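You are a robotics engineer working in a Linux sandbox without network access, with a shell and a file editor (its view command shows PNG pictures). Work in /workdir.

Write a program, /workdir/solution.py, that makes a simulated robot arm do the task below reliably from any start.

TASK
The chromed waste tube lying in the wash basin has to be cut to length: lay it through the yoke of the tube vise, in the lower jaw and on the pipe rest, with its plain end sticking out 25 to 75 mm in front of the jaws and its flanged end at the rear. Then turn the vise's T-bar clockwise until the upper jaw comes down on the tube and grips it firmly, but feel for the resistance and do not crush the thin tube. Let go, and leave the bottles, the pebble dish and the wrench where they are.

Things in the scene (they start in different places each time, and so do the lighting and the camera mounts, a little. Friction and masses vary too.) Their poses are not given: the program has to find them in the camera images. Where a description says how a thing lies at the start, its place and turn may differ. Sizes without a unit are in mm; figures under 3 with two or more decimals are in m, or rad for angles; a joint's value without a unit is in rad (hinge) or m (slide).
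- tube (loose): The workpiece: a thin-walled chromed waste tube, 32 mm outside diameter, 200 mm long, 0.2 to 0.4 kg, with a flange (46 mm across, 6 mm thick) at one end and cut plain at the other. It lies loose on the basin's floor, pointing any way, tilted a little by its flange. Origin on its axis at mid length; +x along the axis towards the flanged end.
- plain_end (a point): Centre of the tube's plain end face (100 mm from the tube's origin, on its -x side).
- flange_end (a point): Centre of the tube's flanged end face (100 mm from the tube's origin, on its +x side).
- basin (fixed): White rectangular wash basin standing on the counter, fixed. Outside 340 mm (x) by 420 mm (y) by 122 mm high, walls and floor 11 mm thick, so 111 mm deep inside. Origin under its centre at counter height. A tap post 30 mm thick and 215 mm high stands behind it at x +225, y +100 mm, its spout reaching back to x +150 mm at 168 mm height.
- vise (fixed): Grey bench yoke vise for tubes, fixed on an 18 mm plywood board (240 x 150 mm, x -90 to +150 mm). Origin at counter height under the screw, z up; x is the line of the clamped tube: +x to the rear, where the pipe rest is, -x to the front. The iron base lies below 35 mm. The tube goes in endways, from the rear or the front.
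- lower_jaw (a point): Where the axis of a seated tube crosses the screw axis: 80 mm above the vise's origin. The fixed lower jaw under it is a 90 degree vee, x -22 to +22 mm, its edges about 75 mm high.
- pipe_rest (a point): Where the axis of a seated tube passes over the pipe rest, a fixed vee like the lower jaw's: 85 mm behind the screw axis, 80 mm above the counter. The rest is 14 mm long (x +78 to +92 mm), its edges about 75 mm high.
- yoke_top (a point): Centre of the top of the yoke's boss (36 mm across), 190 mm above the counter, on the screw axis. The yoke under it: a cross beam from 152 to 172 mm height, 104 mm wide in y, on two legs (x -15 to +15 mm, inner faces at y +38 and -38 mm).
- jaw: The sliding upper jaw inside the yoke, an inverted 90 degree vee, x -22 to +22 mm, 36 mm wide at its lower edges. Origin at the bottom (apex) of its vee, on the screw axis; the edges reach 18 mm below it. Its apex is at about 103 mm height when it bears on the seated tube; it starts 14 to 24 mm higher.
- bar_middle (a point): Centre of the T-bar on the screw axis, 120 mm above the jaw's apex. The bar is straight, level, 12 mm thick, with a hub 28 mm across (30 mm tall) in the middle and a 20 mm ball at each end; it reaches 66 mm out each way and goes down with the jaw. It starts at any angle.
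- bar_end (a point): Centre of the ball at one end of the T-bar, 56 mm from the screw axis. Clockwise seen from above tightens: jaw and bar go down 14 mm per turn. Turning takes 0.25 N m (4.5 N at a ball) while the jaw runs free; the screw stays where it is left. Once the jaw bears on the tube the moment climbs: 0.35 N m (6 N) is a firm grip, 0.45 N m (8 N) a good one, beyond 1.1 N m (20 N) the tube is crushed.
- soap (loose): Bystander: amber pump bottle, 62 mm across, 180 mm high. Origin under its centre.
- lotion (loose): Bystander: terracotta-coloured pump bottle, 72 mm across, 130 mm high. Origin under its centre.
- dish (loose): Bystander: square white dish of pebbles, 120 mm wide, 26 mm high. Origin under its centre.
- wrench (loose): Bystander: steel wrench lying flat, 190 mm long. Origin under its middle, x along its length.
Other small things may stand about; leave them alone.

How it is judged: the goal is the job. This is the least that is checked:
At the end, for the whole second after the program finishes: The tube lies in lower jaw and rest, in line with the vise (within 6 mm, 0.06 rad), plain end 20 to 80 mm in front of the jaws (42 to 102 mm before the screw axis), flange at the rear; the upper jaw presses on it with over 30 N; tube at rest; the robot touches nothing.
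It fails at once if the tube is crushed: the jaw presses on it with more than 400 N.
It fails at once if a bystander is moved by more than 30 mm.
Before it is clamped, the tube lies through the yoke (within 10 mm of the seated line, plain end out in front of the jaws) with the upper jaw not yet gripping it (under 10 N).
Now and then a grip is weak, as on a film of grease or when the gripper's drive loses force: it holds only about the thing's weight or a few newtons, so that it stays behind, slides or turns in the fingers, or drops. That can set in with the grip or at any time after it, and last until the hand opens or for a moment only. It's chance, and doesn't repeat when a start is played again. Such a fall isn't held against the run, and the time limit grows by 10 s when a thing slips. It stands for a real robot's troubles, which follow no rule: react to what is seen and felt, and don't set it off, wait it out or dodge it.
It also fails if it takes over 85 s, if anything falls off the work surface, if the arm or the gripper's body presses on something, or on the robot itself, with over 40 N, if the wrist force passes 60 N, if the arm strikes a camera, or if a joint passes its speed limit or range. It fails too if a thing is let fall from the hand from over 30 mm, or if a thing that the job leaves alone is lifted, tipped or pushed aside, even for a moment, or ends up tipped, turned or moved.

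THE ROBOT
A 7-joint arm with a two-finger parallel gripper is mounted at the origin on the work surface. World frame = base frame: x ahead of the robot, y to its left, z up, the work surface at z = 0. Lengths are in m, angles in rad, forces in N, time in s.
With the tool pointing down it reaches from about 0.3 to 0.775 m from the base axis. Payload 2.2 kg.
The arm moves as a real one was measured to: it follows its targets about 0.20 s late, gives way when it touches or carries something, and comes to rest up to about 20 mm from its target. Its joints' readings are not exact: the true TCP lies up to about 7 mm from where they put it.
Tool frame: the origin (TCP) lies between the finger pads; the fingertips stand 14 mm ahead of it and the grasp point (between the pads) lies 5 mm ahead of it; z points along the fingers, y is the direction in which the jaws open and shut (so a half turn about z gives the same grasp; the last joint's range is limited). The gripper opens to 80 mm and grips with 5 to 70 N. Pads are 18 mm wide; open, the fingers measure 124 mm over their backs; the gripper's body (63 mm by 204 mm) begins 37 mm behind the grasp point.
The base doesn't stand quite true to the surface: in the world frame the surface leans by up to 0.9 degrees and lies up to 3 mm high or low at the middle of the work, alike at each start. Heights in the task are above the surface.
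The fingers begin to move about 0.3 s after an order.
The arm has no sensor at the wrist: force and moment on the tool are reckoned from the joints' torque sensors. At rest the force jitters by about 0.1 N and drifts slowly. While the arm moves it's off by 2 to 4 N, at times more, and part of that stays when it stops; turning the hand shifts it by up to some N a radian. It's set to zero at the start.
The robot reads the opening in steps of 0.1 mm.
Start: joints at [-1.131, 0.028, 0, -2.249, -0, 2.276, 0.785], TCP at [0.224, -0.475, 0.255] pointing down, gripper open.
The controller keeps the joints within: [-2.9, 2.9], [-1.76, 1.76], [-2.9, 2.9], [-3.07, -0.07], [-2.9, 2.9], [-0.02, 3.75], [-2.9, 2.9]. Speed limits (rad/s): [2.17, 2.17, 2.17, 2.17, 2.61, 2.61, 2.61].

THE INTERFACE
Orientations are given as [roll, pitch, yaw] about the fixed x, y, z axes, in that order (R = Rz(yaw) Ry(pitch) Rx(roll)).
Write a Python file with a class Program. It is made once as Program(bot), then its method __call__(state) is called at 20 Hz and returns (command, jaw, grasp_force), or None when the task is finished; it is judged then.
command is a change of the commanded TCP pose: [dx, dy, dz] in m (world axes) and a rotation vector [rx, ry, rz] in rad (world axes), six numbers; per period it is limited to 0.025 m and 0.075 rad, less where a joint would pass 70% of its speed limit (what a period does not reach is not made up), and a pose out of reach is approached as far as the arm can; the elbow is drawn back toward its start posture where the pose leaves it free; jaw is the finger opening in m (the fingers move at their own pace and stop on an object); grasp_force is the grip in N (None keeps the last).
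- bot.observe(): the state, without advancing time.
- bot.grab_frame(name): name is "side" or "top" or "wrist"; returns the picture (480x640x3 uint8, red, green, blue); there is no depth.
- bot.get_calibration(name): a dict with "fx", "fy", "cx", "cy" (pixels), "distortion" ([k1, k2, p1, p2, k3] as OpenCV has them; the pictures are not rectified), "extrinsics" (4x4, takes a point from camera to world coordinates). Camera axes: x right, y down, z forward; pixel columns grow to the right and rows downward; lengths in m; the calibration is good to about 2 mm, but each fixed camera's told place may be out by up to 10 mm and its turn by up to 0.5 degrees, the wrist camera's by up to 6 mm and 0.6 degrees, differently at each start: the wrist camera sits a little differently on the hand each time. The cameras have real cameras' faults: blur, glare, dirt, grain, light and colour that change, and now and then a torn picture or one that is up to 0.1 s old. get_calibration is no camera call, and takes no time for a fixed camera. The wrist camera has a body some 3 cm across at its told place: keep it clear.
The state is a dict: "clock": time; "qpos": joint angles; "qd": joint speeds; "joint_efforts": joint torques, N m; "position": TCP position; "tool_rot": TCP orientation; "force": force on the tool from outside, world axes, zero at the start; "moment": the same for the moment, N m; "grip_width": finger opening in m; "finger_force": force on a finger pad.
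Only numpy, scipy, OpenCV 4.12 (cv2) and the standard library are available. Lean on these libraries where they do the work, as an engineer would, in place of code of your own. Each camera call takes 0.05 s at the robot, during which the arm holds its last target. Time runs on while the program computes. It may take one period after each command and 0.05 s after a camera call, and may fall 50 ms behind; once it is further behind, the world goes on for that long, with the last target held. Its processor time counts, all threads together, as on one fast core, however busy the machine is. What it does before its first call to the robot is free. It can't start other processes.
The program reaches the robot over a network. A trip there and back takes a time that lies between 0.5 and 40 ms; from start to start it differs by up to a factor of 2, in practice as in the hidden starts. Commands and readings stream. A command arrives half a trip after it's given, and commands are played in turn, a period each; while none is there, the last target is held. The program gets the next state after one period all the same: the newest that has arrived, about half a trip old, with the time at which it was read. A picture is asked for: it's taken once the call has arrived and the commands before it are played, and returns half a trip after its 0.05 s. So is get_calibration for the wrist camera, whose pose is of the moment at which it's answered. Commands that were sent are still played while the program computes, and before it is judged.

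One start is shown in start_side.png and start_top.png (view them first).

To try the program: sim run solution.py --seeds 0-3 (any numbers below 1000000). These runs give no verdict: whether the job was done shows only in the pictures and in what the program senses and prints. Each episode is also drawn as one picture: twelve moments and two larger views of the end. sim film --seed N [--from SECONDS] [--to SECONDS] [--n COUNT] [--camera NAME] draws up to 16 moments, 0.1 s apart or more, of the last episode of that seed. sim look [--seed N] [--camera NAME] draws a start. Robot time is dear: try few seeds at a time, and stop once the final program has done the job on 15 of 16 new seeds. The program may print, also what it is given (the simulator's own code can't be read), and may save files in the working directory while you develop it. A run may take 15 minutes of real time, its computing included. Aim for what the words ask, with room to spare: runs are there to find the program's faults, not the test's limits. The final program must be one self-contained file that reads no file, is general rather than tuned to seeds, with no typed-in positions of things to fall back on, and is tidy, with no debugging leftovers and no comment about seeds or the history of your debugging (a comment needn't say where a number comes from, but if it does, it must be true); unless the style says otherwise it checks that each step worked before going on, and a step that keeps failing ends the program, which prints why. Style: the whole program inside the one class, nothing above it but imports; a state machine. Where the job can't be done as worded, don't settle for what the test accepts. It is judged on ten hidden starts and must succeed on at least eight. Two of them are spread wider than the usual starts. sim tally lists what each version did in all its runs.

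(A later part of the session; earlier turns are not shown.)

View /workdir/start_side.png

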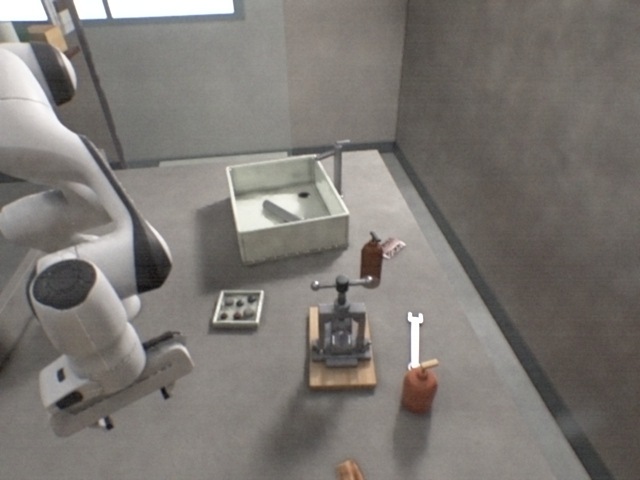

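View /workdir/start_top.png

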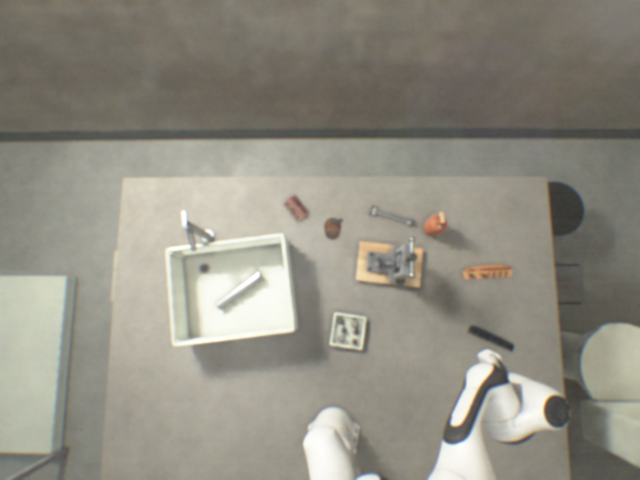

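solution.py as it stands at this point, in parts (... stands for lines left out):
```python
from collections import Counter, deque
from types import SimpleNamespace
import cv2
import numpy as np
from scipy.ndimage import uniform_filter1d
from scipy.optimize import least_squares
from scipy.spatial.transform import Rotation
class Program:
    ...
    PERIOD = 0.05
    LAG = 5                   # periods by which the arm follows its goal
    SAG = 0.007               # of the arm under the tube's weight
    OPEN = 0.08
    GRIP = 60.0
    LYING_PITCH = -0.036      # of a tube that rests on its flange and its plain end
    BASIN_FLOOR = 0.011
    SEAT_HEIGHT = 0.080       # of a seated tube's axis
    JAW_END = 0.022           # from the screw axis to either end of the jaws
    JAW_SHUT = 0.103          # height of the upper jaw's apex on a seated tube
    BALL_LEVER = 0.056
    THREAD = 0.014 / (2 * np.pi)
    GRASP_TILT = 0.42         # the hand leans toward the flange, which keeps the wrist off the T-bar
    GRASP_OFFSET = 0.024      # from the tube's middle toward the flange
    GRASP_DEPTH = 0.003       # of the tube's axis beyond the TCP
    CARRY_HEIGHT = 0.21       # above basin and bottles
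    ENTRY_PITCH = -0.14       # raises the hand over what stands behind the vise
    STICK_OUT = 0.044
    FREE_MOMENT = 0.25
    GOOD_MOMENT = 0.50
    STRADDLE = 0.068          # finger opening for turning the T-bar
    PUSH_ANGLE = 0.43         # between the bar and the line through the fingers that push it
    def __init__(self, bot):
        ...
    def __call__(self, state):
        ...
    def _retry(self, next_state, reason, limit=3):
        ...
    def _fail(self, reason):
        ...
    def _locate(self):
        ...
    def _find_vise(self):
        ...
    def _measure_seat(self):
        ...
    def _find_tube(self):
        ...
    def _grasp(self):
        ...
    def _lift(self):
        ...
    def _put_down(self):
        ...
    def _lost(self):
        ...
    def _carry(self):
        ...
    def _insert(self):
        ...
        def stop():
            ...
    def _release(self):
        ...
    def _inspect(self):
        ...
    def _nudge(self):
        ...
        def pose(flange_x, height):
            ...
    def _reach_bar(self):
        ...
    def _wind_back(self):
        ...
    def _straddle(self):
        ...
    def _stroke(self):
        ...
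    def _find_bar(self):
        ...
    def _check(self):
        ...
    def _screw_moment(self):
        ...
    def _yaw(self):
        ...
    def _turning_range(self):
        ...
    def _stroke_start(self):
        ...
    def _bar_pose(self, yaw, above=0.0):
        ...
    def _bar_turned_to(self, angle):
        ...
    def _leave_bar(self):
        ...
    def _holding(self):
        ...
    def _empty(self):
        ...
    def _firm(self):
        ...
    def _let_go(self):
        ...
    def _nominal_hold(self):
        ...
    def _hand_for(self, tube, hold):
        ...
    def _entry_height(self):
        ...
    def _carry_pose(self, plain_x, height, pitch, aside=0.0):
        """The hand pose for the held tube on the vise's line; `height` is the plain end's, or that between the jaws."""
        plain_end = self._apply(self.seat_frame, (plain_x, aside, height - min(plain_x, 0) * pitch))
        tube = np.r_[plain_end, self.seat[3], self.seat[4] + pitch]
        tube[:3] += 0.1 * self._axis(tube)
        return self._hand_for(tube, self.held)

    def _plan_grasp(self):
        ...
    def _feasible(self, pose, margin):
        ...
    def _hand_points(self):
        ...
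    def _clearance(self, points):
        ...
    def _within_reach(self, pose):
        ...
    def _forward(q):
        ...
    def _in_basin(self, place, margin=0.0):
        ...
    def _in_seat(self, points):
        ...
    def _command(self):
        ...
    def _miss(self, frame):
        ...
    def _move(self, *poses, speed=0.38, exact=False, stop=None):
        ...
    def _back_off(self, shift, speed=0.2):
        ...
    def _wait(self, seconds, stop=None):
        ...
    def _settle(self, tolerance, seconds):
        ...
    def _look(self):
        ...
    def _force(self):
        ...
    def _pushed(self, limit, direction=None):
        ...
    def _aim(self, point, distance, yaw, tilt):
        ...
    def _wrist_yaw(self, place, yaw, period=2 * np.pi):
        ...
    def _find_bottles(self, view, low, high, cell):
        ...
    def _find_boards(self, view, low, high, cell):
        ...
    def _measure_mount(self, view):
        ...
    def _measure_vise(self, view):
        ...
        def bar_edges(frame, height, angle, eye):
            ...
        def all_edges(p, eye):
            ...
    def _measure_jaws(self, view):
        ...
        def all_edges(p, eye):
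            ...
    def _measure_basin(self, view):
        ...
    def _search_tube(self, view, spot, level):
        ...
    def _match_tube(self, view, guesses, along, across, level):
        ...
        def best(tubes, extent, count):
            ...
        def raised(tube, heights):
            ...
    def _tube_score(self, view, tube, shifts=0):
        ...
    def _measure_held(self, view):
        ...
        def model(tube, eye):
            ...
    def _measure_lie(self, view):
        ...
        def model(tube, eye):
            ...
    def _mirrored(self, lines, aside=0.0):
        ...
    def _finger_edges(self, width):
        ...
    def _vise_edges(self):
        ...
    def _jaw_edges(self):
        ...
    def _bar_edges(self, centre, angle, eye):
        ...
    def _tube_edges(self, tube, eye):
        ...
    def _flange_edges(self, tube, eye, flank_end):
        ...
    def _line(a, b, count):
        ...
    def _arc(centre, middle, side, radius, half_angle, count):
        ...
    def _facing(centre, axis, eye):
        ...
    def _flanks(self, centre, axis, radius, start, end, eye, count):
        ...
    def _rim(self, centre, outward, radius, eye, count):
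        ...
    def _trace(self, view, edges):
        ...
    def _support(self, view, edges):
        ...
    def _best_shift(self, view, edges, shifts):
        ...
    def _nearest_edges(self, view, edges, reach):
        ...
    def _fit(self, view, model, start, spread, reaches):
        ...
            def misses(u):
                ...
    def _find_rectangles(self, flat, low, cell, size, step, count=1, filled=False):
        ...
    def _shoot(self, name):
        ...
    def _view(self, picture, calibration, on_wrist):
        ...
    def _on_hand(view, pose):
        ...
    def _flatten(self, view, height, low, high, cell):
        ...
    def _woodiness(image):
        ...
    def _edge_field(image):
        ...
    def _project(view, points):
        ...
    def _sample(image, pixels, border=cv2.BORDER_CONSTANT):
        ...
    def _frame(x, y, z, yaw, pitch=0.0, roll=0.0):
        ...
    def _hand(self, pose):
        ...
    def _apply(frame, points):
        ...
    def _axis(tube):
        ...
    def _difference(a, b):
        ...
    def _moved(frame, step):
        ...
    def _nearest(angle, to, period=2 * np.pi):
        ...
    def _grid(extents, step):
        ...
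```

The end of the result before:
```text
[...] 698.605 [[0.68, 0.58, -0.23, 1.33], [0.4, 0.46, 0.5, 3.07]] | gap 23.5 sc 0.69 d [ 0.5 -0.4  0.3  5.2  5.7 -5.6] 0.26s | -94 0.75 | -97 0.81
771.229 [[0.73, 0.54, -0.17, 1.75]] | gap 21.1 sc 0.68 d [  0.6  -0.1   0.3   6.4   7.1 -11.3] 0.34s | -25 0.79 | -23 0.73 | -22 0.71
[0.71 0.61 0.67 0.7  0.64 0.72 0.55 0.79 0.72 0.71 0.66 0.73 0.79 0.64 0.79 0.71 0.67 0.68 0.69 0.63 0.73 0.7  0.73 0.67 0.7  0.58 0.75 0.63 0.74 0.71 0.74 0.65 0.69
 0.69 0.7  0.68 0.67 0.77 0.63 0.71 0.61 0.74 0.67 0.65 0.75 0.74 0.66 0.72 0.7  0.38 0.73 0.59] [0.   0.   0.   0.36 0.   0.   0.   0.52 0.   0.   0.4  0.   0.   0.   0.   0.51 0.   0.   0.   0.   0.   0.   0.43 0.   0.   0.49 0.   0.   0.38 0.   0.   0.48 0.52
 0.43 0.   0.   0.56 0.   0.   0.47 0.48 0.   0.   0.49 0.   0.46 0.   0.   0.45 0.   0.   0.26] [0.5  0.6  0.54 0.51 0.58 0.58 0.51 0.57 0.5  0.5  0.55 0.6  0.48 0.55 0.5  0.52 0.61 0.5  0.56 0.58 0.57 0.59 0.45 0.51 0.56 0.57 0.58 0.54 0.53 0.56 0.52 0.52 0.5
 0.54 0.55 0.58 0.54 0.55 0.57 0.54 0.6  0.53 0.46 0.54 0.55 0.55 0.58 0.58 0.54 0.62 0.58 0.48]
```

```bash
cd /workdir; python3 - <<'E'
s=open('solution.py').read()
def rep(a,b):
    global s
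    assert s.count(a)==1,(s.count(a),a); s=s.replace(a,b)
rep("""        plain_end = self._apply(self.seat_frame, (plain_x, aside,""","""        # Most of the vise's apparent roll is the hand's own, which shifts the picture as the hand comes down.
        aside -= 0.06 * self.seat[5]
        plain_end = self._apply(self.seat_frame, (plain_x, aside,""")
open('solution.py','w').write(s)
E
cat > dev/mk.sh <<'E'
# mk.sh name 'condition' : open the fingers for a moment when the condition first holds
cat /workdir/solution.py /workdir/dev/hook.txt > /workdir/dev/$1.py
cat >> /workdir/dev/$1.py <<X
    def fault(s, st, r):
        t = st['clock']; p = np.array(st['position'])
        if not hasattr(s, 'ft') and ($2): s.ft = t; print('  INJECT', round(t, 1), p)
        return (r[0], 0.04, r[2]) if hasattr(s, 'ft') and t < s.ft + 0.3 else r
X
E
sh dev/mk.sh fa "s.last=='_lift' and p[2]>0.06"; sh dev/mk.sh fb "s.last=='_carry' and p[1]<0.08"; sh dev/mk.sh fc "s.last=='_insert' and t>s.t0+0.2"; sh dev/mk.sh fd "s.last=='_insert' and s._in_seat(p)[0]<0.135"
sim run dev/fa.py --seeds 12 & sim run dev/fb.py --seeds 13 & sim run dev/fc.py --seeds 14 & sim run dev/fd.py --seeds 15; wait
```

```text
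seed 12: ran (75.14 s, 3.43 s of it while the program computed)
  peaks (forces smoothed over 0.04 s; joint_speed as a share of its limit): {'wrist_N': 9.32, 'joint_speed': 0.56}
  printed:
      vise [ 0.4915 -0.2779  0.0011  1.3602] [ 0.4906 -0.2796  0.2346  0.9041] 0.55
      tube [ 0.5106  0.3594  0.0345  0.2029 -0.0357] 0.47
      tube [ 0.5091  0.3616  0.0335  0.2112 -0.0407] 0.71
    18.9 s: the tube has been laid down to be taken afresh; trying again
      tube [ 0.4885  0.2899  0.0339  1.3618 -0.037 ] 0.62
      INJECT 24.3 [0.5015 0.3168 0.065 ]
    25.4 s: the tube has slipped out of the fingers; trying again
      tube [ 0.5014  0.2965  0.0346  1.3426 -0.0309] 0.58
      tube [ 0.4999  0.2995  0.0351  1.3486 -0.0465] 0.66
      held [ -0.5   0.2   1.8  -6.2 -14.9] 0.72
      held [ -0.5   0.3   1.4  -6.2 -17.8] 0.74
      lie True True 48.1 [129.895    0.7605  82.4989]
      bar: left -0.02 rad, moment 0.52 ff 5.5
      lie True True 47.8 [130.1323   0.3919  83.5351]
    73.5 s: done: clamped with 0.52 N m, the plain end 48 mm in front of the jaws
      peak ff 7.0 free 2.8
    locate@0.0 find_vise@1.4 measure_seat@3.9 find_tube@6.7 grasp@9.5 put_down@15.2 grasp@18.9 lift@23.7 find_tube@25.4 grasp@27.3 lift@33.1 carry@34.8 insert@37.2 release@42.8 inspect@44.7 reach_bar@45.4 straddle@47.9 stroke@48.4 wind_back@50.5 straddle@53.1 stroke@53.6 wind_back@56.4 straddle@59.0 stroke@59.5 wind_back@62.4 straddle@65.0 stroke@65.5 check@70.5
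    /workdir/data/s_1799216008.626.pkl
seed 12 drawn, picture: /workdir/pics/film_22_12.png
1 run
seed 13: ran (81.81 s, 3.45 s of it while the program computed)
  peaks (forces smoothed over 0.04 s; joint_speed as a share of its limit): {'wrist_N': 10.68, 'joint_speed': 0.56}
  printed:
      vise [ 0.5858 -0.248  -0.0059  1.4088] [ 0.5859 -0.2488  0.2394  1.0856] 0.66
      tube [ 0.5566  0.3314  0.0359  1.8366 -0.0361] 0.68
      tube [ 0.5526  0.3343  0.035   1.8431 -0.038 ] 0.71
      held [  3.8   0.4   2.2  -9.1 -38. ] 0.82
      INJECT 18.9 [0.5996 0.0717 0.2208]
    20.6 s: the tube has slipped out of the fingers; trying again
      tube [ 0.6169 -0.088   0.0586 -1.922   0.2182] 0.51
      tube [ 0.6252 -0.0806  0.0547  1.2539  0.3539] 0.58
    35.3 s: the tube has been laid down to be taken afresh; trying again
      tube [ 0.5355  0.2501  0.0334  1.3477 -0.0397] 0.76
      held [  0.7   0.3   1.9  -2.6 -29.8] 0.83
      held [  0.8   0.3   1.8  -1.9 -31.1] 0.84
      lie True True 46.8 [131.2256   0.6713  83.6273]
      bar: left -0.14 rad, moment 0.51 ff 5.0
      lie True True 46.9 [131.0616   0.1671  83.608 ]
    80.2 s: done: clamped with 0.51 N m, the plain end 47 mm in front of the jaws
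      peak ff 6.4 free 2.7
    locate@0.0 find_vise@1.4 measure_seat@4.2 find_tube@7.0 grasp@9.6 lift@15.5 carry@17.3 insert@19.7 find_tube@20.6 grasp@23.2 put_down@29.2 grasp@35.3 lift@40.2 carry@41.8 insert@44.0 release@49.4 inspect@51.4 reach_bar@51.8 straddle@54.2 stroke@54.7 wind_back@56.8 straddle@59.5 stroke@60.0 wind_back@62.8 straddle@65.4 stroke@65.9 wind_back@68.7 straddle@71.4 stroke@71.9 check@77.2
    /workdir/data/s_1799216014.490.pkl
seed 13 drawn, picture: /workdir/pics/film_24_13.png
1 run
seed 14: ran (74.03 s, 5.44 s of it while the program computed)
  peaks (forces smoothed over 0.04 s; joint_speed as a share of its limit): {'wrist_N': 6.45, 'joint_speed': 0.55}
  printed:
      vise [ 0.5214 -0.317  -0.0045  1.7529] [ 0.5229 -0.3157  0.2341  1.9768] 0.68
      tube [ 0.4983  0.3653  0.0351 -2.6046 -0.0362] 0.62
      tube [ 0.4963  0.3667  0.0352 -2.5937 -0.0325] 0.61
    20.9 s: the tube has been laid down to be taken afresh; trying again
      tube [ 0.5175  0.3424  0.0355 -4.4992 -0.038 ] 0.79
      held [  2.4   0.1   1.5   2.2 -22.9] 0.74
      INJECT 30.6 [ 0.4831 -0.1437  0.1173]
      held [-17.7   1.1  -6.9  -5.4  64.1] 0.13
    32.9 s: the tube has slipped in the fingers; trying again
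    33.0 s: the tube has slipped out of the fingers; trying again
      tube [ 0.4773 -0.1474  0.0924  1.6367 -0.0017] 0.61
      tube [ 0.4776 -0.149   0.0929  1.6655 -0.0042] 0.59
    42.5 s: the fingers have no good hold of the tube; trying again
      tube [ 0.482  -0.1459  0.093   1.6815 -0.0308] 0.59
      tube [ 0.4771 -0.1475  0.0941  1.6472  0.0114] 0.58
    52.6 s: the fingers have no good hold of the tube; trying again
      tube [ 0.4783 -0.147   0.0933  1.6278 -0.03  ] 0.59
      tube [ 0.4774 -0.1475  0.0962  1.6596 -0.0048] 0.6
    62.6 s: the fingers have no good hold of the tube; trying again
      tube [ 0.4816 -0.1462  0.0923  1.6807 -0.0211] 0.6
      tube [ 0.4777 -0.1479  0.0894  1.6614  0.0043] 0.59
    72.7 s: giving up: the fingers have no good hold of the tube
    locate@0.0 find_vise@1.4 measure_seat@4.3 find_tube@6.8 grasp@10.1 put_down@16.8 grasp@20.9 lift@25.9 carry@27.6 insert@30.3 put_down@32.9 find_tube@33.0 grasp@34.9 find_tube@42.5 grasp@44.9 find_tube@52.6 grasp@55.1 find_tube@62.6 grasp@65.2
    /workdir/data/s_1799216021.884.pkl
seed 14 drawn, picture: /workdir/pics/film_25_14.png
1 run
seed 15: ran (87.18 s, 4.65 s of it while the program computed)
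  peaks (forces smoothed over 0.04 s; joint_speed as a share of its limit): {'wrist_N': 12.76, 'joint_speed': 0.57}
  printed:
      vise [ 0.4933 -0.2673 -0.0066  1.293 ] [ 0.495  -0.2668  0.2369  1.9219] 0.67
      tube [ 0.5008  0.3303  0.0354  2.0404 -0.0358] 0.71
      tube [ 0.4989  0.3343  0.0361  2.0464 -0.0318] 0.81
      held [  7.    0.3   2.3 -13.  -32.5] 0.76
      held [  7.    0.4   2.4 -13.7 -33.8] 0.83
      INJECT 22.9 [ 0.5348 -0.1256  0.1056]
      lie False False -17.8 [185.534    0.4514  47.6411]
    26.2 s: the tube does not lie in the vise; trying again
      tube [ 0.449  -0.203   0.0212  1.227  -0.0419] 0.48
      tube [ 0.4535 -0.1999  0.0513 -1.8764 -0.1556] 0.39
    30.8 s: the tube is not where it was seen; trying again
      tube [ 0.5301 -0.1342  0.0459  1.2792  0.2043] 0.54
      tube [ 0.5351 -0.125   0.0571  1.2911  0.3805] 0.52
    44.7 s: the tube has been laid down to be taken afresh; trying again
      tube [ 0.5017  0.2561  0.0343  1.2163 -0.0381] 0.79
      held [  3.7   0.3  -1.   -6.4 -20.3] 0.79
      held [  3.7   0.3  -1.   -6.2 -20.9] 0.79
      lie True True 47.0 [131.0414   0.1145  79.9558]
      bar: left -0.70 rad, moment 0.52 ff 6.8
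      peak ff 8.8 free 3.5
    locate@0.0 find_vise@1.4 measure_seat@3.9 find_tube@6.7 grasp@9.4 lift@15.4 carry@17.2 insert@19.7 release@23.8 inspect@25.4 find_tube@26.2 grasp@28.5 find_tube@30.8 grasp@32.5 put_down@38.5 grasp@44.7 lift@49.6 carry@51.3 insert@53.5 release@58.8 inspect@60.8 reach_bar@61.3 straddle@63.6 stroke@64.1 wind_back@66.9 straddle@69.5 stroke@70.0 wind_back@72.8 straddle@75.5 stroke@76.0 check@82.5
    /workdir/data/s_1799216021.858.pkl
      lie True True 46.5 [131.4621  -0.3263  81.1832]
    85.5 s: done: clamped with 0.52 N m, the plain end 47 mm in front of the jaws
      peak ff 8.8 free 3.5
    locate@0.0 find_vise@1.4 measure_seat@3.9 find_tube@6.7 grasp@9.4 lift@15.4 carry@17.2 insert@19.7 release@23.8 inspect@25.4 find_tube@26.2 grasp@28.5 find_tube@30.8 grasp@32.5 put_down@38.5 grasp@44.7 lift@49.6 carry@51.3 insert@53.5 release@58.8 inspect@60.8 reach_bar@61.3 straddle@63.6 stroke@64.1 wind_back@66.9 straddle@69.5 stroke@70.0 wind_back@72.8 straddle@75.5 stroke@76.0 check@82.5
    /workdir/data/s_1799216024.512.pkl
seed 15 drawn, picture: /workdir/pics/film_23_15.png
1 run
```

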